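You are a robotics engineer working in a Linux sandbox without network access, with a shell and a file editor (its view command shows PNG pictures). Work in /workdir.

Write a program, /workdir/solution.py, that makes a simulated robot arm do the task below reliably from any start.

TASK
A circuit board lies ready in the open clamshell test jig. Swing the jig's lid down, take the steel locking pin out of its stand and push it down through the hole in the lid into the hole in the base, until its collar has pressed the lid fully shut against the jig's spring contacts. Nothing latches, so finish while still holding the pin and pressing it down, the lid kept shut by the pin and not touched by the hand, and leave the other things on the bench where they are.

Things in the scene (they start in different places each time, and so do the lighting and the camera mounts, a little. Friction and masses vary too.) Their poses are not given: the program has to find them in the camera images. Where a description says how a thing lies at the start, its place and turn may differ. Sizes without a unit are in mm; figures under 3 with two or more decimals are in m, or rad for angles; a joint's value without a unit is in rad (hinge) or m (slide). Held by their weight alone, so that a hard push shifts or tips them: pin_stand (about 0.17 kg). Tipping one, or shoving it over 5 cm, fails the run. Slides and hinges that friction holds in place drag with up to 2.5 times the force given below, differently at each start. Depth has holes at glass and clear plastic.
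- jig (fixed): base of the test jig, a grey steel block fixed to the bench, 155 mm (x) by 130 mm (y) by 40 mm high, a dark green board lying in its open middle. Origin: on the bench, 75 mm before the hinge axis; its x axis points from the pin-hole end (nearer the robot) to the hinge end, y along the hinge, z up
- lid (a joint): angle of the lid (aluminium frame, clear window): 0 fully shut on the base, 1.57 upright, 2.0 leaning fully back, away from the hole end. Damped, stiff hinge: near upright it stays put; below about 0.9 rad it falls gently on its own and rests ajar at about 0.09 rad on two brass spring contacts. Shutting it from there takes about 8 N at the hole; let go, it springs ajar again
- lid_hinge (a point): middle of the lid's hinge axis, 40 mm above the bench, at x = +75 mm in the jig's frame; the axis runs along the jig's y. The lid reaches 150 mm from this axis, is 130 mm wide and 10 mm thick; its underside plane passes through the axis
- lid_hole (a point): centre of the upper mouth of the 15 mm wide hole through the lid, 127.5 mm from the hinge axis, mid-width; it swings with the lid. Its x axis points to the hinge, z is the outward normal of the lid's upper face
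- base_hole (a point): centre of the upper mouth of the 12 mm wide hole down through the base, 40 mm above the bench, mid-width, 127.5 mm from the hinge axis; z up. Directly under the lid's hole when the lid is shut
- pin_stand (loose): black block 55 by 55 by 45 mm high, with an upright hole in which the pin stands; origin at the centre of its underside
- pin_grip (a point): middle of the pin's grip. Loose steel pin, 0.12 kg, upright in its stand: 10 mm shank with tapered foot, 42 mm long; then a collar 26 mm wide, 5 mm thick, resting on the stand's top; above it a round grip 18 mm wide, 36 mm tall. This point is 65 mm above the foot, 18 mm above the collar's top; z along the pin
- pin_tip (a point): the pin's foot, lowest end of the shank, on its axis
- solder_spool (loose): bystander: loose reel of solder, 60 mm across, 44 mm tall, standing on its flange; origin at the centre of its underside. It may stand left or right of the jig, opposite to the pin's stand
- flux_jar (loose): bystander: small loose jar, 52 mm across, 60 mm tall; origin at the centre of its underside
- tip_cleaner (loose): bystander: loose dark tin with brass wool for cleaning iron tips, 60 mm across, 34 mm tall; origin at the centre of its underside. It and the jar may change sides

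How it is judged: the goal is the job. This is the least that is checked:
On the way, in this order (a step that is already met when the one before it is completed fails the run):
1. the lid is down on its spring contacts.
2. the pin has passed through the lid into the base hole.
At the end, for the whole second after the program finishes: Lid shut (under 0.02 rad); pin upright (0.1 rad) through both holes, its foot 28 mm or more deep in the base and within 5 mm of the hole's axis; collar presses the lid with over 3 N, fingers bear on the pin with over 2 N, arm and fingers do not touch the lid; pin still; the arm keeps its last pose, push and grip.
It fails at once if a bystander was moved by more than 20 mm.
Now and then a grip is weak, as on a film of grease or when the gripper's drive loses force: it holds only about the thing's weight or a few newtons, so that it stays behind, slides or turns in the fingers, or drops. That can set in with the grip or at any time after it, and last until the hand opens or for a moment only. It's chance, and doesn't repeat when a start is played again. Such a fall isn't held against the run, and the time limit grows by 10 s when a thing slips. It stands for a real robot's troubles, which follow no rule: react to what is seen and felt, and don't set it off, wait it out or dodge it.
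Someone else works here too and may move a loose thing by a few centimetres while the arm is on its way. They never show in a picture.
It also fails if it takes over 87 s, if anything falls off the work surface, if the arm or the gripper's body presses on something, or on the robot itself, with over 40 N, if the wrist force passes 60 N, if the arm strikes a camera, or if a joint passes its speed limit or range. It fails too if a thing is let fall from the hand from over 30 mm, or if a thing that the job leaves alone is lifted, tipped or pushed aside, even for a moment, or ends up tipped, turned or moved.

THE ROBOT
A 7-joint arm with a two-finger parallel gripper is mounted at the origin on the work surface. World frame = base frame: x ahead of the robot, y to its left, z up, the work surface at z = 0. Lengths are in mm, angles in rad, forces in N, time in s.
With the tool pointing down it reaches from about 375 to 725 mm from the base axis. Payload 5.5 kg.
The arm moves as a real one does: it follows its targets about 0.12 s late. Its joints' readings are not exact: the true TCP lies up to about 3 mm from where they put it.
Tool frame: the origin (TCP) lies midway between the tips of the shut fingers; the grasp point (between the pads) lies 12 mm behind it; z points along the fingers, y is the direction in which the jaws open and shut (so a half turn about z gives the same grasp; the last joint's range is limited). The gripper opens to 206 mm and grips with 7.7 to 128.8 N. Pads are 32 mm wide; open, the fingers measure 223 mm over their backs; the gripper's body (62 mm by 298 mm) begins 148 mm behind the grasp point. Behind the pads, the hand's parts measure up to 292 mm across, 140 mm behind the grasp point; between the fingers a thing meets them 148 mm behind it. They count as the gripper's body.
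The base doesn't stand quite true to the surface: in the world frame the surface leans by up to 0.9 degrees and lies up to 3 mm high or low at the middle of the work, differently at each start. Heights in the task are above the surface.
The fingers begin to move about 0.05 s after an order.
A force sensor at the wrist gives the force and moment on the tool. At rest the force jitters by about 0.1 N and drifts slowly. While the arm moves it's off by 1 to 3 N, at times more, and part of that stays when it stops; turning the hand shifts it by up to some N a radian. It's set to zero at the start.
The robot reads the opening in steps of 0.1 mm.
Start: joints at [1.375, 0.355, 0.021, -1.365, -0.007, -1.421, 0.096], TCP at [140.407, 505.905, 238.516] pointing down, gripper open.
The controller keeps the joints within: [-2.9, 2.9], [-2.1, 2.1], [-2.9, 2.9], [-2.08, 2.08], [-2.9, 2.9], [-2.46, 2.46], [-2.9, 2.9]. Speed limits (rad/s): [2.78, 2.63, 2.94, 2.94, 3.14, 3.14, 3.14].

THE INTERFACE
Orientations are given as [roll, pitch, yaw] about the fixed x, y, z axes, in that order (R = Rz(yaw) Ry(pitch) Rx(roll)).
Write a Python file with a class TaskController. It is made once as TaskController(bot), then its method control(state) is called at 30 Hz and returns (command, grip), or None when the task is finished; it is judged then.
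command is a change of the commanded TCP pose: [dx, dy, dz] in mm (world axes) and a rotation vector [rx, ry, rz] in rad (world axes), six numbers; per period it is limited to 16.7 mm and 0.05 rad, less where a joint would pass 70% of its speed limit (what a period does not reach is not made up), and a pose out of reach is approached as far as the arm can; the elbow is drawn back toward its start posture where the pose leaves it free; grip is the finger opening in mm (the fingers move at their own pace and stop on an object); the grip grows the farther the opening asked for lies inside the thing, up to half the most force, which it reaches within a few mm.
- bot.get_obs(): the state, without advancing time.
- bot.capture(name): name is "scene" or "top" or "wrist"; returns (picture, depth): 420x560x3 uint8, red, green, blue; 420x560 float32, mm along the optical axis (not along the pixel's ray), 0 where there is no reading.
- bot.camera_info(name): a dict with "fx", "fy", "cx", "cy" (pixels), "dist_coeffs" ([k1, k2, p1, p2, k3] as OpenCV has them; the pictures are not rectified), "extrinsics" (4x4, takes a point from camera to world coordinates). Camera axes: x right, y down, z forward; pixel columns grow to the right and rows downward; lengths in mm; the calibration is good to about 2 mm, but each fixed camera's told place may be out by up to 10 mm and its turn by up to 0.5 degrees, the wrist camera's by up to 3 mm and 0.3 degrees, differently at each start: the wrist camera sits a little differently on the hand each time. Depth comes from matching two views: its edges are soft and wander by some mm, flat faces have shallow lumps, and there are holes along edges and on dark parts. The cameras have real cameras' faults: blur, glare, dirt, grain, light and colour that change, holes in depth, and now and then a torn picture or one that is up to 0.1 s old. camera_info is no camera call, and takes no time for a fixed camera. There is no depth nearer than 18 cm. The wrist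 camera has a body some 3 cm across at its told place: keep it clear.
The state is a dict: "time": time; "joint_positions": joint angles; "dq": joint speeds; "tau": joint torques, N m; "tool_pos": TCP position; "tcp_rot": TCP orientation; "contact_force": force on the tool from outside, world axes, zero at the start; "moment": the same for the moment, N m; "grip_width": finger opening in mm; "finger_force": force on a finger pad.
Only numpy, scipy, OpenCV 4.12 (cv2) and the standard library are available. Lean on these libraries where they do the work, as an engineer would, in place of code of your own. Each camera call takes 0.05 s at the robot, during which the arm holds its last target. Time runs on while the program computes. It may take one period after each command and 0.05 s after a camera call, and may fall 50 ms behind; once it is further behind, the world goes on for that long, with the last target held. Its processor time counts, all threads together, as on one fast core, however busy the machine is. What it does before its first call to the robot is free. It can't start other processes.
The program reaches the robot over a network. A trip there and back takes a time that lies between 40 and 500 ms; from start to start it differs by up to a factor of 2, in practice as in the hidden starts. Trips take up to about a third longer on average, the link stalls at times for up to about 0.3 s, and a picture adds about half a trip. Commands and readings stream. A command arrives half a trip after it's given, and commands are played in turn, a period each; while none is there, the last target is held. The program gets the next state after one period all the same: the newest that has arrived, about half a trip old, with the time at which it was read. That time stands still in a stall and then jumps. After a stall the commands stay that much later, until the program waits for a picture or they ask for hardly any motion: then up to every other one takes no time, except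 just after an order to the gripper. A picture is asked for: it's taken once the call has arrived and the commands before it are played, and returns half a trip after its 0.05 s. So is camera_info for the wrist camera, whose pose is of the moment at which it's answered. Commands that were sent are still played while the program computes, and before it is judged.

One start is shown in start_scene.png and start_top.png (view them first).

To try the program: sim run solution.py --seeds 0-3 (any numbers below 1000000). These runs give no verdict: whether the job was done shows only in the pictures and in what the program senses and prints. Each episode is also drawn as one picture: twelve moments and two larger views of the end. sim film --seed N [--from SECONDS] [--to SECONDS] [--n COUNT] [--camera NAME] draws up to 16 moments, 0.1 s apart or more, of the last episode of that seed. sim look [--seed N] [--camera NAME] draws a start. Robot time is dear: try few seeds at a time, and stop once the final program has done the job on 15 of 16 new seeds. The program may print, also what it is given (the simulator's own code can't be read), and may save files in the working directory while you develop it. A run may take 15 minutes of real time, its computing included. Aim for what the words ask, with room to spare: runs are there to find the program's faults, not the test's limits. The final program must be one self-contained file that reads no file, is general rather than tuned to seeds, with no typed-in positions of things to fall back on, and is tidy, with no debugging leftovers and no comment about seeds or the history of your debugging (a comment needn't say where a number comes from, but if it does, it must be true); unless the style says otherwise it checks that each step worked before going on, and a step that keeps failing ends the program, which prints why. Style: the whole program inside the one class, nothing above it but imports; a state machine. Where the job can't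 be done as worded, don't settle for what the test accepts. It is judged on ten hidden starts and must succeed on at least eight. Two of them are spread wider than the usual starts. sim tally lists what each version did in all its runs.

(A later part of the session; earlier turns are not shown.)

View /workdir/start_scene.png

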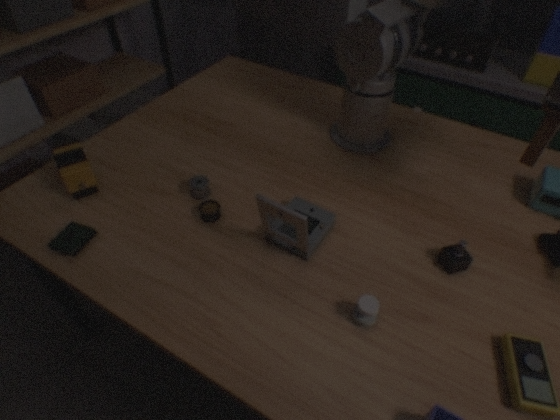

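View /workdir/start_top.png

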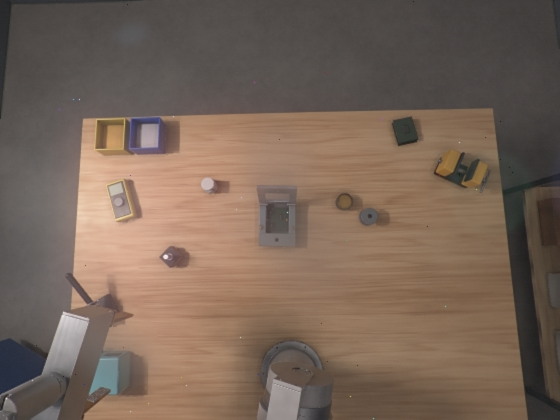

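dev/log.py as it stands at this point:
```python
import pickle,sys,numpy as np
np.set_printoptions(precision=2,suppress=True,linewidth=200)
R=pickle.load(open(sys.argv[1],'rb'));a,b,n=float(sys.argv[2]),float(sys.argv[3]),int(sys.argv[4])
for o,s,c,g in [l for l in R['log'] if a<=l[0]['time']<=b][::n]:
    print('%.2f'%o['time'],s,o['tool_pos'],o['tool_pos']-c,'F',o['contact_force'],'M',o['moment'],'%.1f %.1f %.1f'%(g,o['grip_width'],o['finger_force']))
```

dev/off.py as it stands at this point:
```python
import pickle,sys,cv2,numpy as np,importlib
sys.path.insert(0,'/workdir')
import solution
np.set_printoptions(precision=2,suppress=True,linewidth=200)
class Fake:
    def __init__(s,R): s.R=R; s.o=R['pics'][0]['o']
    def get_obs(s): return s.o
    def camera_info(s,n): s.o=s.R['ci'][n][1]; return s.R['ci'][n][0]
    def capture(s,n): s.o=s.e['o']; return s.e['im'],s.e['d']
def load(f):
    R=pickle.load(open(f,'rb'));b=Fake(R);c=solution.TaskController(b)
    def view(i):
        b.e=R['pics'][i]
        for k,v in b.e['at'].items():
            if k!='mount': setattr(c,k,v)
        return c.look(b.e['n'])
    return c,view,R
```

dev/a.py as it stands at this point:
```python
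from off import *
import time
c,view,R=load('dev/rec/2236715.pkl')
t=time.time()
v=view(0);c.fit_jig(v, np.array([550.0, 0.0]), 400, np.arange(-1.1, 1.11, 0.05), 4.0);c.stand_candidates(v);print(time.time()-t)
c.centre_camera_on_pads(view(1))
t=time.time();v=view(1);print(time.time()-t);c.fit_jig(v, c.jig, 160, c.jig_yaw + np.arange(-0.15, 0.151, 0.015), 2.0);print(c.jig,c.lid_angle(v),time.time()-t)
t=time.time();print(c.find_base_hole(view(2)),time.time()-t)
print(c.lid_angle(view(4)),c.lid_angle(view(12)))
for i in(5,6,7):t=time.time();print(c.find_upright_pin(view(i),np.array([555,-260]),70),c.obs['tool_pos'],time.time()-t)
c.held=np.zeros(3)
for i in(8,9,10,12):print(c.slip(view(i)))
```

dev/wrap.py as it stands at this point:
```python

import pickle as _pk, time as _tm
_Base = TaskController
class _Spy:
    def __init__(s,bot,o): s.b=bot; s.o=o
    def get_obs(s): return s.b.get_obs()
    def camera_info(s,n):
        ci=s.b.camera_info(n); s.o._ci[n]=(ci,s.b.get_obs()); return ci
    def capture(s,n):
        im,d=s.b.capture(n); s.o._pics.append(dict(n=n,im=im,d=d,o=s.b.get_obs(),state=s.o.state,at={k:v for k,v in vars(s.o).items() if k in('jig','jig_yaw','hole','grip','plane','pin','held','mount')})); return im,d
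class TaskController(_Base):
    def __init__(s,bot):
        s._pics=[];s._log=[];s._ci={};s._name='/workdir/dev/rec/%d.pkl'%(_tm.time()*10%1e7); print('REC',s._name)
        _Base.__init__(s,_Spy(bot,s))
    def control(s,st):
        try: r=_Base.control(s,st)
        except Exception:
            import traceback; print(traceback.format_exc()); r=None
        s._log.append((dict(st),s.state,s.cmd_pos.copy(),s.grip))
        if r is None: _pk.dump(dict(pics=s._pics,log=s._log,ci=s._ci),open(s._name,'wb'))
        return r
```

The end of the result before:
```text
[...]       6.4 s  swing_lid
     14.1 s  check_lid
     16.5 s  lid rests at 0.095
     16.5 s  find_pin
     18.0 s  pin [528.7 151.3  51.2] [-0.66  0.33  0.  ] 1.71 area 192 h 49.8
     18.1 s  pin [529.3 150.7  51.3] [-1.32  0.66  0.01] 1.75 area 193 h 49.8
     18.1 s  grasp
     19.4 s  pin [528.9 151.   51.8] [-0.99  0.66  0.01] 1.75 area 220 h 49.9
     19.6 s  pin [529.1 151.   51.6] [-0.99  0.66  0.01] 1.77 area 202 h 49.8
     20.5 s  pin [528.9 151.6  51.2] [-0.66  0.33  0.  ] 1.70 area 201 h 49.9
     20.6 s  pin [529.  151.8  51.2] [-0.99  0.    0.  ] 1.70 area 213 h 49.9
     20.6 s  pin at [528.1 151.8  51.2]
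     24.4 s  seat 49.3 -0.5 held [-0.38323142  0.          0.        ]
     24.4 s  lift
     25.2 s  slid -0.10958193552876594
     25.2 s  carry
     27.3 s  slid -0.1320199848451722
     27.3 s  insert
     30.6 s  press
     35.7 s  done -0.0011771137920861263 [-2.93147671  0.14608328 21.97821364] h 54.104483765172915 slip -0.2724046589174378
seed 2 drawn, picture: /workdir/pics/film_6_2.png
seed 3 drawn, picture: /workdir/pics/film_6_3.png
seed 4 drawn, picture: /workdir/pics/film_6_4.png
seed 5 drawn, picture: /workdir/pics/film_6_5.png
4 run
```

```bash
cd /workdir; sed -i "s|s._name='/workdir/dev/rec/%d.pkl'%(_tm.time()\*10%1e7)|s._name='/workdir/dev/rec/%d_%d.pkl'%(_tm.time()%1e5,abs(np.sum(bot.get_obs()['tau']))*1e5%1e4)|" dev/wrap.py; ls -la dev/rec; python3 - <<'E'
import pickle,numpy as np
R=pickle.load(open('dev/rec/2239501.pkl','rb'))
print(R['log'][-1][0]['time'])
for o,s,c,g in R['log']:
    if np.linalg.norm(o['contact_force'])>26: print(o['time'],s,o['contact_force'])
E
python3 dev/log.py dev/rec/2239501.pkl 33 37.5 2;python3 dev/log.py dev/rec/2239501.pkl 39.4 50 4; python3 dev/log.py dev/rec/2239501.pkl 10 14 6; sim film --seed 3 --from 11 --to 27 --n 16
```

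```text
total 54516
drwxr-xr-x 2 agent agent     4096 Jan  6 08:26 .
drwxr-xr-x 3 agent agent     4096 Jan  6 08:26 ..
-rw-r--r-- 1 agent agent 22057322 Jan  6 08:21 2236715.pkl
-rw-r--r-- 1 agent agent 33751881 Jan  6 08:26 2239501.pkl
48.7583
36.025 grasp [-5.76705116  1.09348454 36.33528151]
36.05 grasp [-5.49318419  0.34653597 36.11556864]
36.0833 grasp [-4.98417698 -1.15845157 36.75809659]
36.1083 lift [-4.824219   -1.38416168 36.8024249 ]
36.1583 lift [-5.74743086 -0.19907797 36.77059424]
36.1833 lift [-6.2094687   0.75310042 36.45474818]
36.2167 lift [-6.27806283  0.56644935 36.3559117 ]
36.2583 lift [-6.35971675  0.53362557 36.58875052]
36.275 lift [-6.02002859  0.26509721 36.74986135]
36.3083 lift [-6.011438   -1.42163966 37.39574471]
36.3417 lift [-7.34212784 -1.09515121 38.08576185]
36.3833 lift [-7.04084004 -1.94696701 38.64501472]
36.4167 lift [-1.05478699  1.25191803 30.23725859]
33.01 grasp [529.69 247.05  58.83] [-0.13  0.33  2.1 ] F [-0.33 -1.03 -0.58] M [-0.01  0.05  0.01] 21.0 21.0 0.0
33.08 grasp [529.69 247.    57.47] [-0.13  0.28  0.74] F [ 0.2  -0.67 -0.36] M [-0.    0.05 -0.01] 21.0 21.0 0.0
33.16 grasp [529.86 247.06  57.1 ] [0.04 0.34 0.36] F [ 0.23 -0.94 -0.29] M [-0.01  0.05 -0.  ] 21.0 21.0 0.0
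33.21 grasp [529.97 247.1   57.08] [0.15 0.37 0.48] F [ 0.12 -0.67 -0.1 ] M [-0.01  0.04 -0.01] 21.0 21.0 0.0
33.28 grasp [530.06 247.15  57.05] [0.24 0.43 0.72] F [ 0.28 -0.68 -0.23] M [-0.01  0.05 -0.02] 21.0 21.0 0.0
33.36 grasp [530.13 247.21  57.03] [0.31 0.49 0.96] F [ 0.27 -0.89 -0.06] M [-0.01  0.06 -0.01] 21.0 21.0 0.0
33.42 grasp [530.12 247.2   56.93] [0.3  0.48 1.13] F [ 0.18 -1.08 -0.16] M [-0.01  0.03  0.  ] 21.0 21.0 0.0
33.49 grasp [530.02 247.15  56.71] [0.2  0.43 1.18] F [-0.03 -0.83 -0.25] M [-0.01  0.05 -0.01] 21.0 21.0 0.0
33.54 grasp [529.93 247.09  56.54] [0.11 0.37 1.27] F [ 0.18 -0.9  -0.29] M [-0.01  0.05 -0.02] 21.0 21.0 0.0
33.62 grasp [529.87 247.06  56.29] [0.05 0.34 1.29] F [ 0.13 -1.   -0.55] M [-0.01  0.06 -0.02] 21.0 21.0 0.0
33.67 grasp [529.9  247.07  56.17] [0.08 0.35 1.43] F [ 0.04 -0.79 -0.63] M [-0.    0.04 -0.02] 21.0 21.0 0.0
33.75 grasp [530.   247.13  56.02] [0.18 0.41 1.56] F [ 0.15 -0.98 -0.5 ] M [-0.01  0.05 -0.02] 21.0 21.0 0.0
33.81 grasp [530.08 247.18  55.92] [0.26 0.46 1.72] F [ 0.28 -0.78 -0.52] M [-0.    0.06 -0.  ] 21.0 21.0 0.0
33.89 grasp [530.16 247.23  55.75] [0.34 0.51 1.81] F [-0.09 -0.81 -0.61] M [-0.02  0.05 -0.01] 21.0 21.0 0.0
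33.95 grasp [530.2  247.25  55.62] [0.38 0.53 1.95] F [ 0.22 -0.94 -0.64] M [-0.01  0.05 -0.01] 21.0 21.0 0.0
34.01 grasp [530.19 247.24  55.36] [0.37 0.52 1.96] F [ 0.11 -0.88 -0.52] M [-0.01  0.06  0.  ] 21.0 21.0 0.0
34.08 grasp [530.1  247.19  54.84] [0.28 0.47 1.71] F [ 0.44 -1.   -0.59] M [-0.01  0.05 -0.02] 21.0 21.0 0.0
34.15 grasp [530.   247.14  54.38] [0.18 0.42 1.51] F [ 0.22 -0.99 -0.56] M [-0.02  0.04 -0.02] 21.0 21.0 0.0
34.22 grasp [529.94 247.11  53.99] [0.12 0.39 1.39] F [ 0.39 -0.88 -0.48] M [-0.01  0.04 -0.  ] 21.0 21.0 0.0
34.28 grasp [529.92 247.09  53.68] [0.1  0.37 1.34] F [ 0.31 -0.83 -0.44] M [-0.01  0.05 -0.01] 21.0 21.0 0.0
34.34 grasp [529.93 247.1   53.44] [0.11 0.38 1.38] F [ 0.44 -0.73 -0.5 ] M [-0.01  0.05 -0.01] 21.0 21.0 0.0
34.42 grasp [529.95 247.1   53.14] [0.13 0.38 1.34] F [ 0.09 -0.74 -0.24] M [-0.    0.05 -0.01] 21.0 21.0 0.0
34.49 grasp [529.96 247.11  52.89] [0.14 0.39 1.35] F [ 0.28 -0.81 -0.59] M [-0.    0.06 -0.01] 21.0 21.0 0.0
34.55 grasp [529.96 247.12  52.66] [0.14 0.39 1.39] F [ 0.68 -0.88 -0.39] M [-0.01  0.05 -0.  ] 21.0 21.0 0.0
34.62 grasp [529.95 247.11  52.35] [0.13 0.39 1.35] F [ 0.31 -0.86 -0.6 ] M [-0.02  0.05 -0.  ] 21.0 21.0 0.0
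34.68 grasp [529.95 247.11  52.11] [0.13 0.39 1.38] F [ 0.23 -0.84 -0.52] M [-0.01  0.05 -0.  ] 21.0 21.0 0.0
34.76 grasp [529.95 247.11  51.81] [0.13 0.39 1.34] F [ 0.5  -0.88 -0.71] M [-0.02  0.04 -0.  ] 21.0 21.0 0.0
34.83 grasp [529.94 247.1   51.53] [0.12 0.38 1.33] F [ 0.51 -0.69 -0.43] M [-0.    0.04 -0.01] 21.0 21.0 0.0
34.89 grasp [529.95 247.1   51.27] [0.13 0.38 1.33] F [ 0.54 -0.68 -0.33] M [-0.01  0.05 -0.01] 21.0 21.0 0.0
34.96 grasp [529.95 247.11  51.  ] [0.13 0.39 1.34] F [ 0.52 -0.86 -0.39] M [-0.01  0.06  0.01] 21.0 21.0 0.0
35.02 grasp [529.95 247.11  50.77] [0.13 0.39 1.37] F [ 0.28 -1.01 -0.53] M [-0.01  0.05 -0.02] 21.0 21.0 0.0
35.08 grasp [529.95 247.11  50.51] [0.13 0.39 1.37] F [ 0.09 -1.02 -0.6 ] M [-0.01  0.04  0.01] 21.0 21.0 0.0
35.16 grasp [529.94 247.11  50.2 ] [0.12 0.39 1.33] F [-0.02 -0.96 -0.47] M [-0.    0.06 -0.  ] 21.0 21.0 0.0
35.23 grasp [529.95 247.11  49.93] [0.13 0.39 1.33] F [ 0.31 -1.1  -0.31] M [-0.02  0.05 -0.01] 21.0 21.0 0.0
35.29 grasp [529.95 247.11  49.67] [0.13 0.39 1.34] F [ 0.01 -0.99 -0.29] M [-0.01  0.05 -0.01] 21.0 21.0 0.0
35.35 grasp [529.94 247.11  49.44] [0.13 0.39 1.37] F [ 0.35 -1.1  -0.18] M [-0.01  0.05 -0.01] 21.0 21.0 0.0
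35.42 grasp [529.95 247.11  49.17] [0.13 0.39 1.37] F [-0.09 -1.13 -0.31] M [-0.02  0.06 -0.02] 21.0 21.0 0.0
35.48 grasp [529.94 247.11  48.9 ] [0.12 0.39 1.36] F [ 0.15 -1.16 -0.2 ] M [-0.02  0.05 -0.02] 21.0 21.0 0.0
35.56 grasp [529.95 247.11  48.6 ] [0.13 0.39 1.34] F [ 0.12 -1.08 -0.14] M [-0.    0.04 -0.02] 21.0 21.0 0.0
35.62 grasp [529.95 247.1   48.37] [0.13 0.38 1.37] F [ 0.13 -1.03 -0.01] M [-0.01  0.05 -0.01] 21.0 21.0 0.2
35.68 grasp [529.98 247.11  48.15] [0.16 0.39 1.41] F [ 0.12 -1.07  2.45] M [-0.01  0.14 -0.01] 21.0 21.0 1.1
35.75 grasp [530.02 247.12  47.98] [0.2  0.39 0.05] F [-0.49 -1.57  5.09] M [-0.02  0.34 -0.01] 21.0 21.0 2.3
35.82 grasp [530.05 247.12  47.85] [ 0.23  0.4  -0.49] F [-1.44 -1.27  8.34] M [-0.04  0.56 -0.02] 0.0 21.0 3.6
35.88 grasp [530.06 247.12  47.76] [ 0.24  0.4  -0.57] F [-1.85 -1.07 10.76] M [-0.01  0.69 -0.01] 0.0 21.0 4.6
35.95 grasp [530.06 247.12  47.75] [ 0.25  0.4  -0.59] F [-2.25 -1.45 11.18] M [-0.07  0.79 -0.  ] 0.0 21.0 4.7
36.02 grasp [530.25 247.09  47.85] [ 0.44  0.37 -0.49] F [-5.77  1.09 36.34] M [0.67 1.66 0.03] 0.0 16.9 102.6
36.08 grasp [530.25 247.12  47.85] [ 0.43  0.4  -0.49] F [-4.98 -1.16 36.76] M [0.07 1.5  0.02] 0.0 16.9 103.7
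36.16 lift [530.26 247.12  47.84] [ 0.44  0.4  -1.25] F [-5.75 -0.2  36.77] M [0.34 1.71 0.03] 0.0 16.9 103.7
36.22 lift [530.26 247.1   47.85] [ 0.44  0.38 -3.41] F [-6.28  0.57 36.36] M [0.54 1.83 0.04] 0.0 16.9 103.6
36.27 lift [530.26 247.11  47.85] [ 0.44  0.38 -6.66] F [-6.02  0.27 36.75] M [0.45 1.81 0.03] 0.0 16.9 103.6
36.34 lift [530.27 247.13  47.83] [  0.45   0.41 -10.5 ] F [-7.34 -1.1  38.09] M [0.01 2.12 0.03] 0.0 16.9 103.7
36.42 lift [530.21 247.11  47.86] [  0.39   0.38 -14.29] F [-1.05  1.25 30.24] M [0.73 0.28 0.02] 0.0 16.9 103.1
36.49 lift [529.1  246.63  48.35] [ -0.71  -0.1  -17.06] F [ 0.62 -1.32 -1.56] M [ 0.04 -0.05  0.01] 0.0 16.9 100.7
36.55 lift [527.19 245.68  49.81] [ -2.63  -1.04 -17.76] F [ 0.23 -1.3  -3.51] M [ 0.   -0.02 -0.01] 0.0 16.9 100.8
36.62 lift [526.37 245.32  53.71] [ -3.45  -1.4  -14.62] F [-1.21 -1.11 -2.27] M [-0.04  0.09 -0.01] 0.0 16.9 100.8
36.68 lift [527.62 245.98  59.2 ] [-2.2  -0.74 -9.13] F [-0.58 -0.5  -1.43] M [-0.01  0.07 -0.01] 0.0 16.9 100.8
36.75 lift [529.65 246.84  64.48] [-0.17  0.12 -3.85] F [ 0.06 -1.46 -0.93] M [-0.04  0.12 -0.01] 0.0 16.9 100.7
36.95 carry [530.93 247.63  69.21] [ 1.11  0.91 -1.13] F [ 0.11 -1.16 -1.97] M [-0.01  0.06 -0.01] 0.0 16.9 100.8
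36.95 carry [530.93 247.63  69.21] [ 1.11  0.91 -6.84] F [ 0.11 -1.16 -1.97] M [-0.01  0.06 -0.01] 0.0 16.9 100.8
36.95 carry [530.93 247.63  69.21] [  1.11   0.91 -15.4 ] F [ 0.11 -1.16 -1.97] M [-0.01  0.06 -0.01] 0.0 16.9 100.8
37.16 carry [530.55 247.49  69.2 ] [  0.74   0.77 -25.51] F [ 0.38 -1.04 -1.8 ] M [-0.02  0.04 -0.  ] 0.0 16.9 100.8
37.22 carry [530.51 247.47  69.2 ] [  0.7    0.75 -35.6 ] F [ 0.38 -1.   -1.62] M [-0.01  0.05 -0.  ] 0.0 16.9 100.8
37.29 carry [529.94 247.14  69.19] [  0.12   0.42 -44.16] F [ 1.35 -0.44 -1.74] M [ 0.06 -0.06 -0.01] 0.0 16.9 100.8
37.35 carry [528.21 246.21  69.92] [ -1.61  -0.51 -49.15] F [ 1.05 -0.45 -2.72] M [ 0.07 -0.08  0.  ] 0.0 16.9 100.8
37.42 carry [526.41 245.12  74.81] [ -3.41  -1.6  -46.27] F [ 0.36 -1.96 -4.01] M [-0.02  0.01 -0.  ] 0.0 16.9 100.8
37.50 carry [526.83 245.39  84.99] [ -2.95   0.85 -36.35] F [ 0.47 -1.08 -2.45] M [-0.03  0.08 -0.01] 0.0 16.9 100.7
39.43 insert [493.94  63.09 145.81] [ 0.42 -0.42  1.57] F [ 0.19 -1.   -1.48] M [-0.    0.05 -0.01] 0.0 16.9 100.7
39.56 insert [494.06  63.6  145.74] [0.73 0.15 7.75] F [-0.03 -0.94 -1.18] M [-0.02  0.04 -0.  ] 0.0 16.9 100.8
39.70 insert [494.96  64.62 144.15] [ 1.9   1.25 16.02] F [ 0.07 -0.91 -0.83] M [ 0.01  0.05 -0.02] 0.0 16.9 100.8
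39.83 insert [494.94  64.4  137.4 ] [ 2.15  1.11 18.58] F [-0.05 -1.1  -1.12] M [-0.01  0.04 -0.02] 0.0 16.9 100.8
39.95 insert [493.13  64.23 126.9 ] [ 0.47  0.97 12.92] F [-0.18 -1.09 -1.91] M [-0.01  0.08 -0.01] 0.0 16.9 100.7
40.10 insert [491.5   64.03 115.94] [-1.18  0.77  3.98] F [ 0.06 -1.35 -3.03] M [-0.01  0.06  0.  ] 0.0 16.9 100.7
40.23 insert [491.95  64.14 113.13] [-0.76  0.87  3.56] F [-0.04 -0.8  -2.17] M [-0.02  0.07 -0.01] 0.0 16.9 100.7
40.35 insert [493.64  64.44 112.32] [0.91 1.17 5.16] F [ 0.1  -1.26 -1.67] M [-0.    0.03 -0.01] 0.0 16.9 100.8
40.50 insert [493.31  63.93 109.5 ] [0.54 0.65 4.73] F [ 0.25 -1.37 -1.71] M [-0.02  0.06 -0.  ] 0.0 16.9 100.7
40.62 insert [492.83  63.63 106.81] [0.04 0.33 4.45] F [-0.22 -1.05 -1.48] M [-0.02  0.05 -0.01] 0.0 16.9 100.8
40.77 insert [492.93  63.54 104.23] [0.11 0.24 4.27] F [-0.28 -0.68 -1.44] M [ 0.    0.05 -0.01] 0.0 16.9 100.8
40.89 insert [492.99  63.51 102.02] [0.15 0.2  4.46] F [-0.15 -0.91 -1.25] M [-0.01  0.06 -0.02] 0.0 16.9 100.7
41.03 insert [492.96  63.45  99.46] [0.09 0.13 4.3 ] F [ 0.17 -1.1  -1.43] M [-0.01  0.04 -0.01] 0.0 16.9 100.8
41.16 insert [492.98  63.4   97.21] [0.08 0.08 4.45] F [ 0.18 -1.45 -1.56] M [-0.01  0.05 -0.01] 0.0 16.9 100.7
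41.29 insert [492.93  63.35  94.93] [0.   0.01 4.56] F [ 0.47 -1.25 -1.58] M [-0.01  0.05 -0.01] 0.0 16.9 100.7
41.43 insert [493.13  63.36  92.63] [0.17 0.01 4.67] F [ 0.37 -1.38 -2.16] M [-0.01  0.05 -0.01] 0.0 16.9 100.7
41.56 insert [493.09  63.33  90.35] [ 0.11 -0.02  4.79] F [ 0.27 -0.9  -1.6 ] M [-0.01  0.05 -0.  ] 0.0 16.9 100.7
41.70 insert [493.07  63.6   87.72] [0.05 0.24 4.55] F [-0.4  -1.35 -1.69] M [-0.01  0.05 -0.01] 0.0 16.9 100.8
41.83 insert [493.12  63.83  85.45] [0.07 0.47 4.68] F [ 0.18 -1.16 -1.37] M [-0.02  0.05  0.  ] 0.0 16.9 100.7
41.96 insert [493.16  63.85  83.07] [0.08 0.48 4.7 ] F [ 0.02 -1.14 -1.28] M [-0.02  0.05 -0.02] 0.0 16.9 100.7
42.09 insert [493.16  63.86  80.67] [0.06 0.48 4.7 ] F [ 0.07 -2.1  -0.99] M [-0.32  0.2  -0.03] 0.0 16.9 100.8
42.23 insert [492.74  63.57  78.07] [-0.29  0.58  4.5 ] F [-1.1  -6.68 -0.94] M [-1.9   0.46 -0.03] 0.0 16.9 101.0
42.36 insert [492.85  63.29  75.75] [-0.12  0.66  4.58] F [-1.06 -4.1  -1.14] M [-1.06  0.46 -0.  ] 0.0 16.9 100.9
42.49 insert [492.89  63.27  73.36] [-0.    0.93  4.59] F [-1.52 -4.53 -1.12] M [-1.21  0.57 -0.02] 0.0 16.9 100.9
42.62 insert [492.92  63.23  70.98] [0.12 1.15 4.61] F [-1.81 -4.02 -1.04] M [-1.11  0.59 -0.04] 0.0 16.9 100.9
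42.77 press [492.93  63.21  68.43] [0.24 1.37 3.47] F [-1.1  -3.98 -1.03] M [-1.03  0.57 -0.02] 0.0 16.9 100.9
42.88 press [492.89  63.18  66.39] [0.29 1.55 2.49] F [-0.88 -3.52 -1.62] M [-0.79  0.43 -0.03] 0.0 16.9 100.9
43.02 press [492.84  63.18  64.97] [0.28 1.66 2.14] F [-1.09 -2.88 -0.17] M [-0.55  0.43 -0.02] 0.0 16.9 101.0
43.17 press [492.99  63.1   64.1 ] [0.49 1.69 2.33] F [-0.91 -2.6   0.86] M [-0.56  0.45 -0.01] 0.0 16.9 101.0
43.29 press [492.94  63.1   63.06] [0.47 1.76 2.36] F [-0.66 -2.08  1.39] M [-0.39  0.37 -0.01] 0.0 16.9 101.0
43.42 press [492.84  63.09  61.91] [0.4  1.78 2.28] F [-0.7  -1.09  1.32] M [-0.02  0.27 -0.01] 0.0 16.9 101.1
43.56 press [492.96  62.56  60.93] [0.5  1.25 2.37] F [ 0.07 -0.39  1.93] M [ 0.2   0.09 -0.01] 0.0 16.9 101.1
43.70 press [492.9   62.06  59.85] [0.44 0.75 1.75] F [ 0.  -0.5  2.1] M [ 0.24  0.06 -0.02] 0.0 16.9 101.1
43.82 press [492.8   61.92  58.92] [0.33 0.6  1.08] F [ 0.12 -0.19  2.26] M [ 0.27 -0.02 -0.04] 0.0 16.9 101.2
43.96 press [492.69  61.74  58.38] [0.22 0.42 0.81] F [ 0.23 -0.01  2.76] M [ 0.27  0.   -0.  ] 0.0 16.9 101.2
44.10 press [492.69  61.67  58.2 ] [0.22 0.36 0.9 ] F [-0.08  0.09  2.95] M [ 0.31  0.08 -0.02] 0.0 16.9 101.2
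44.23 press [492.67  61.6   57.95] [0.2  0.27 0.91] F [-0.08  0.29  2.95] M [ 0.33  0.08 -0.02] 0.0 16.9 101.2
44.37 press [492.65  61.54  57.62] [0.17 0.2  0.86] F [0.05 0.22 3.32] M [ 0.31  0.09 -0.02] 0.0 16.9 101.2
44.49 press [492.62  61.48  57.35] [0.15 0.13 0.85] F [-0.14  0.14  3.4 ] M [ 0.32  0.11 -0.03] 0.0 16.9 101.2
44.62 press [492.61  61.44  57.1 ] [0.14 0.06 0.86] F [-0.19  0.55  3.43] M [ 0.35  0.17 -0.02] 0.0 16.9 101.2
44.77 press [492.6   61.39  56.81] [ 0.13 -0.    0.84] F [-0.32  0.15  3.7 ] M [ 0.33  0.2  -0.01] 0.0 16.9 101.2
44.90 press [492.59  61.34  56.54] [ 0.13 -0.08  0.84] F [-0.59  0.31  3.61] M [ 0.34  0.25 -0.02] 0.0 16.9 101.2
45.02 press [492.59  61.3   56.29] [ 0.15 -0.14  0.86] F [-0.88  0.12  4.05] M [ 0.29  0.28 -0.01] 0.0 16.9 101.2
45.17 press [492.59  61.26  56.01] [ 0.16 -0.21  0.84] F [-0.85  0.04  3.81] M [ 0.31  0.31 -0.01] 0.0 16.9 101.2
45.28 press [492.59  61.21  55.77] [ 0.17 -0.26  0.87] F [-0.81  0.01  3.78] M [ 0.28  0.32 -0.02] 0.0 16.9 101.2
45.42 press [492.59  61.19  55.5 ] [ 0.19 -0.31  0.86] F [-0.75  0.2   4.18] M [ 0.28  0.34 -0.02] 0.0 16.9 101.2
45.57 press [492.59  61.17  55.21] [ 0.23 -0.38  0.84] F [-0.98  0.11  4.19] M [ 0.34  0.39 -0.01] 0.0 16.9 101.2
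45.68 press [492.58  61.15  54.98] [ 0.27 -0.45  0.88] F [-0.89  0.22  4.4 ] M [ 0.39  0.39 -0.01] 0.0 16.9 101.3
45.83 press [492.57  61.14  54.7 ] [ 0.32 -0.54  0.86] F [-1.06  0.83  4.86] M [ 0.48  0.42 -0.  ] 0.0 16.9 101.3
45.97 press [492.53  61.17  54.44] [ 0.31 -0.55  0.86] F [-0.72 -0.84  4.6 ] M [ 0.01  0.3  -0.01] 0.0 16.9 101.3
46.09 press [492.51  61.18  54.22] [ 0.29 -0.54  0.9 ] F [-0.84 -0.81  4.65] M [-0.03  0.28 -0.01] 0.0 16.9 101.3
46.23 press [492.51  61.18  53.98] [ 0.28 -0.54  0.92] F [-0.79 -0.96  5.06] M [0.08 0.34 0.  ] 0.0 16.9 101.3
46.37 press [492.5   61.19  53.7 ] [ 0.27 -0.53  0.9 ] F [-0.87 -0.29  5.33] M [ 0.19  0.39 -0.01] 0.0 16.9 101.3
46.49 press [492.49  61.19  53.46] [ 0.28 -0.55  0.91] F [-0.87 -0.21  5.53] M [0.27 0.4  0.  ] 0.0 16.9 101.3
46.62 press [492.5   61.19  53.23] [ 0.32 -0.56  0.93] F [-1.06 -0.07  5.66] M [ 0.3   0.43 -0.  ] 0.0 16.9 101.3
46.75 press [492.49  61.21  52.99] [ 0.33 -0.55  0.93] F [-0.85 -1.35  5.93] M [-0.05  0.34 -0.  ] 0.0 16.9 101.4
46.89 press [492.48  61.22  52.74] [ 0.32 -0.55  0.92] F [-0.48 -0.9   5.99] M [ 0.13  0.37 -0.  ] 0.0 16.9 101.4
47.02 press [492.46  61.22  52.5 ] [ 0.3  -0.54  0.92] F [-0.71 -1.1   6.2 ] M [0.09 0.37 0.  ] 0.0 16.9 101.4
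47.16 press [492.46  61.23  52.26] [ 0.29 -0.53  0.92] F [-0.73 -0.84  6.23] M [0.12 0.39 0.  ] 0.0 16.9 101.4
47.30 press [492.43  61.22  52.02] [ 0.28 -0.54  0.9 ] F [-1.12 -0.98  6.6 ] M [ 0.13  0.45 -0.01] 0.0 16.9 101.5
47.42 press [492.42  61.23  51.81] [ 0.31 -0.53  0.92] F [-1.57 -0.78  7.29] M [ 0.15  0.48 -0.  ] 0.0 16.9 101.6
47.55 press [492.41  61.23  51.62] [ 0.37 -0.54  0.94] F [-1.85 -0.63  9.74] M [ 0.2   0.58 -0.  ] 0.0 16.9 101.8
47.70 press [492.41  61.23  51.56] [ 0.37 -0.54  1.01] F [-2.79 -0.54 14.04] M [ 0.27  0.84 -0.  ] 0.0 16.9 102.1
47.83 press [492.41  61.23  51.53] [ 0.38 -0.54  1.05] F [-3.4  -0.49 16.69] M [0.3  1.01 0.  ] 0.0 16.9 102.3
47.96 press [492.42  61.23  51.52] [ 0.38 -0.54  1.1 ] F [-3.7  -0.24 17.61] M [0.31 1.11 0.01] 0.0 16.9 102.4
48.08 press [492.42  61.22  51.51] [ 0.38 -0.55  1.13] F [-3.79 -0.25 17.97] M [0.32 1.17 0.  ] 0.0 16.9 102.4
48.23 press [492.42  61.22  51.51] [ 0.38 -0.55  1.16] F [-4.1  -0.37 18.25] M [0.32 1.21 0.  ] 0.0 16.9 102.4
48.37 press [492.42  61.22  51.5 ] [ 0.38 -0.54  1.19] F [-4.06 -0.36 18.4 ] M [0.31 1.25 0.  ] 0.0 16.9 102.4
48.50 press [492.41  61.23  51.5 ] [ 0.38 -0.54  1.22] F [-4.3  -0.33 18.7 ] M [0.31 1.28 0.02] 0.0 16.9 102.5
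48.62 press [492.41  61.23  51.49] [ 0.37 -0.54  1.22] F [-4.34 -0.22 18.94] M [ 0.32  1.3  -0.  ] 0.0 16.9 102.5
48.76 None [492.42  61.23  51.5 ] [ 0.38 -0.54  1.23] F [-4.44 -0.13 18.9 ] M [0.31 1.31 0.01] 0.0 16.9 102.5
10.00 swing_lid [599.69  67.53 215.97] [ 0.12  0.31 16.08] F [-0.13 -0.04 -0.23] M [-0.01  0.03  0.  ] 137.2 137.2 0.0
10.21 swing_lid [601.81  67.77 210.19] [ 2.24  0.55 32.6 ] F [ 0.46 -0.02  1.09] M [-0.01 -0.04 -0.  ] 137.2 137.2 0.0
10.40 swing_lid [598.69  67.3  186.77] [-0.88  0.08 23.79] F [-0.62  0.52 -1.17] M [-0.02  0.07  0.01] 137.2 137.2 0.0
10.59 swing_lid [598.05  67.3  167.1 ] [-1.53  0.08  5.21] F [-0.45  0.02 -1.43] M [-0.03  0.02  0.  ] 137.2 137.2 0.0
10.79 swing_lid [598.91  67.5  161.69] [-0.66  0.28 -0.21] F [-0.3  -0.04 -0.72] M [-0.02  0.03 -0.  ] 137.2 137.2 0.0
11.00 swing_lid [598.54  67.39 161.77] [ 6.48  0.43 -2.79] F [ 0.05 -0.14 -0.4 ] M [-0.01  0.03 -0.01] 131.1 137.2 0.0
11.20 swing_lid [597.97  67.82 161.85] [17.53  1.27 -5.46] F [ 1.26  0.34 -0.62] M [ 0.   -0.11 -0.01] 121.9 133.5 0.0
11.39 swing_lid [585.9   67.04 164.6 ] [16.52  0.88 -3.93] F [-0.53 -0.41 -0.66] M [-0.03  0.06  0.01] 112.8 124.9 0.0
11.61 swing_lid [573.33  66.77 168.92] [13.48  0.94  0.71] F [ 2.11 -0.03 -2.13] M [-0.07 -0.43 -0.01] 103.6 115.0 0.9
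11.81 swing_lid [564.17  66.36 169.29] [13.73  0.86  2.94] F [ 1.26 -0.34  1.23] M [-0.16 -0.68 -0.01] 94.4 105.7 1.1
12.01 swing_lid [554.16  66.   167.64] [12.87  0.82  4.67] F [ 1.38 -0.23  1.52] M [-0.11 -0.5  -0.02] 85.3 96.6 0.9
12.20 swing_lid [544.97  65.64 164.87] [12.37  0.76  6.77] F [ 1.26 -0.56  1.84] M [-0.18 -0.57 -0.01] 76.1 87.8 1.1
12.39 swing_lid [536.41  65.35 160.79] [11.9   0.76  8.98] F [ 0.72 -0.26  1.95] M [-0.18 -0.32 -0.02] 66.9 79.1 0.8
12.60 swing_lid [527.66  65.09 154.82] [11.61  0.79 10.67] F [ 0.85 -0.42  1.52] M [-0.16 -0.31 -0.02] 60.0 69.5 0.8
12.81 swing_lid [519.67  64.87 147.39] [14.63  0.96 12.18] F [ 0.09 -0.1   1.84] M [-0.09 -0.12 -0.01] 60.0 60.9 0.6
12.99 swing_lid [509.92  64.51 139.54] [14.86  0.95 14.42] F [0.09 0.42 0.83] M [ 0.02 -0.08  0.01] 60.0 60.0 0.5
13.20 swing_lid [498.7   64.09 129.69] [12.48  0.84 15.68] F [-0.4  -0.06  0.87] M [-0.06  0.01 -0.01] 60.0 60.0 0.4
13.39 swing_lid [490.06  63.8  119.46] [6.5  0.65 2.03] F [-0.39 -0.27  0.51] M [-0.05  0.05 -0.01] 60.0 60.0 0.4
13.59 swing_lid [481.46  63.14 110.65] [ -2.1   -0.01 -34.03] F [-2.41 -0.72 -3.66] M [-0.08  0.3   0.01] 60.0 60.0 0.0
13.81 swing_lid [482.32  63.58 132.51] [ -1.24   0.43 -27.59] F [-0.7  -0.73 -0.38] M [-0.02  0.03  0.  ] 60.0 60.0 0.0
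14.00 check_lid [486.46  64.77 158.45] [ 2.64  1.61 -1.66] F [-0.49  0.33  1.57] M [-0.02  0.04  0.01] 100.0 60.0 0.0
picture: /workdir/pics/part_0_3.png
```

View /workdir/pics/part_0_3.png

```bash
cd /workdir; cat > dev/a.py <<'E'
from off import *
c,view,R=load('dev/rec/2239501.pkl')
view(0);view(1)
for i,e in enumerate(R['pics']):
    if e['state']=='check_lid': print(e['o']['time'],c.lid_angle(view(i)))
# kinematics: fit link offsets
from scipy.spatial.transform import Rotation as Ro
L=R['log']+pickle.load(open('dev/rec/2236715.pkl','rb'))['log']
ax=np.array([[0,0,1],[0,1,0],[0,0,1],[0,-1,0],[0,0,1],[0,-1,0],[0,0,1.]])
A=[];b=[];E=[]
for o,*_ in L[::5]:
    r=Ro.identity();row=[np.eye(3)]
    for a,q in zip(ax,o['joint_positions']): r=r*Ro.from_rotvec(a*q);row.append(r.as_matrix())
    A.append(np.hstack(row));b.append(o['tool_pos']);E.append((r.inv()*Ro.from_euler('xyz',o['tcp_rot'])).as_rotvec())
A=np.vstack(A);b=np.hstack(b);x=np.linalg.lstsq(A,b,rcond=1e-5)[0];print(x.reshape(-1,3),np.abs(A@x-b).max(),E[0],E[50],E[-1])
E
python3 dev/a.py
```

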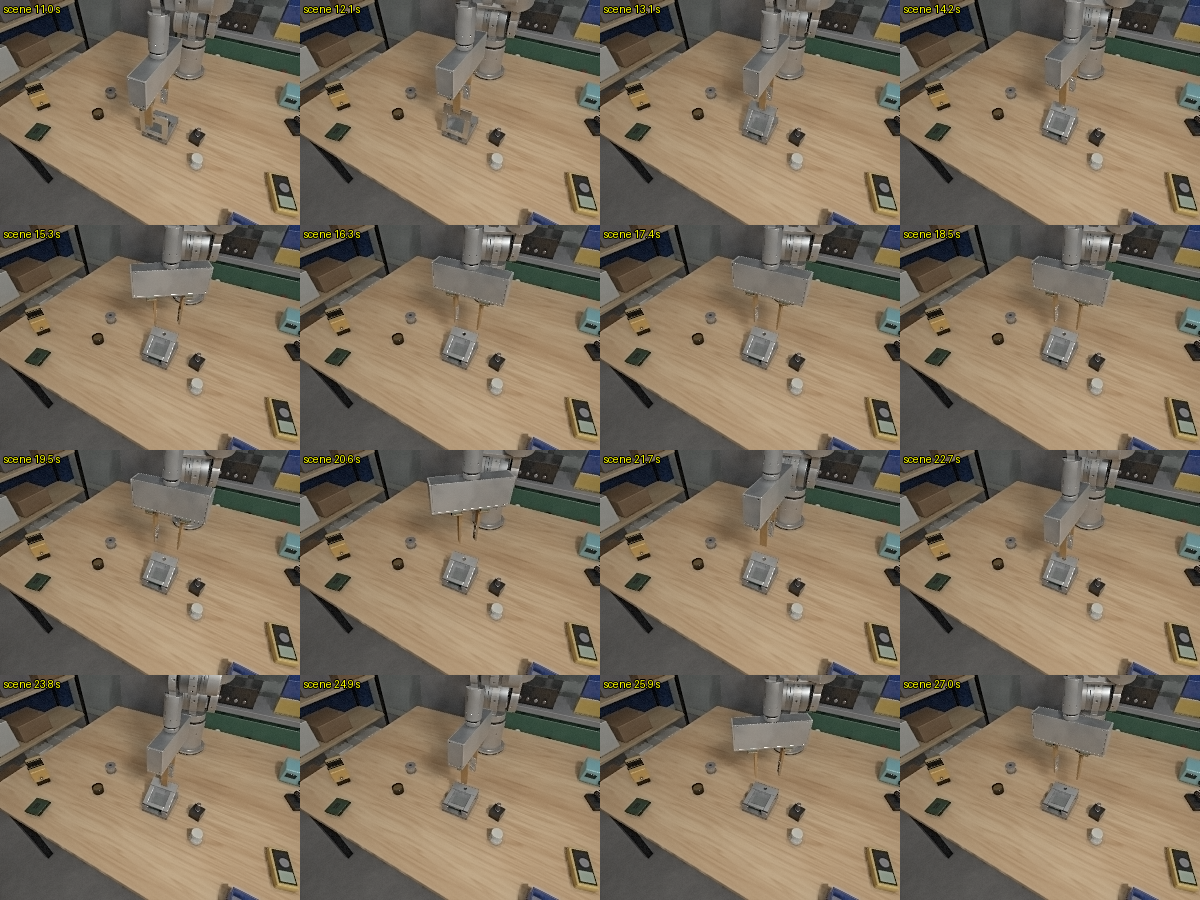

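```text
16.375 0.5255050859336456
16.9417 0.5230850352683772
17.4917 0.5244641966036352
18.0583 0.5238085037249601
18.625 0.5238568943508499
27.5833 0.09724222390218676
[[ -0.     0.   166.49]
 [  0.    49.9  166.49]
 [ -0.    49.9  229.14]
 [  0.   -41.34 229.14]
 [ -0.   -41.34 182.73]
 [  0.   -31.9  182.72]
 [  0.   -31.9  234.62]
 [  0.     0.   234.62]] 3.0198066269804258e-12 [0.   0.   3.14] [-0.    0.   -3.14] [-0.    0.    3.14]
```

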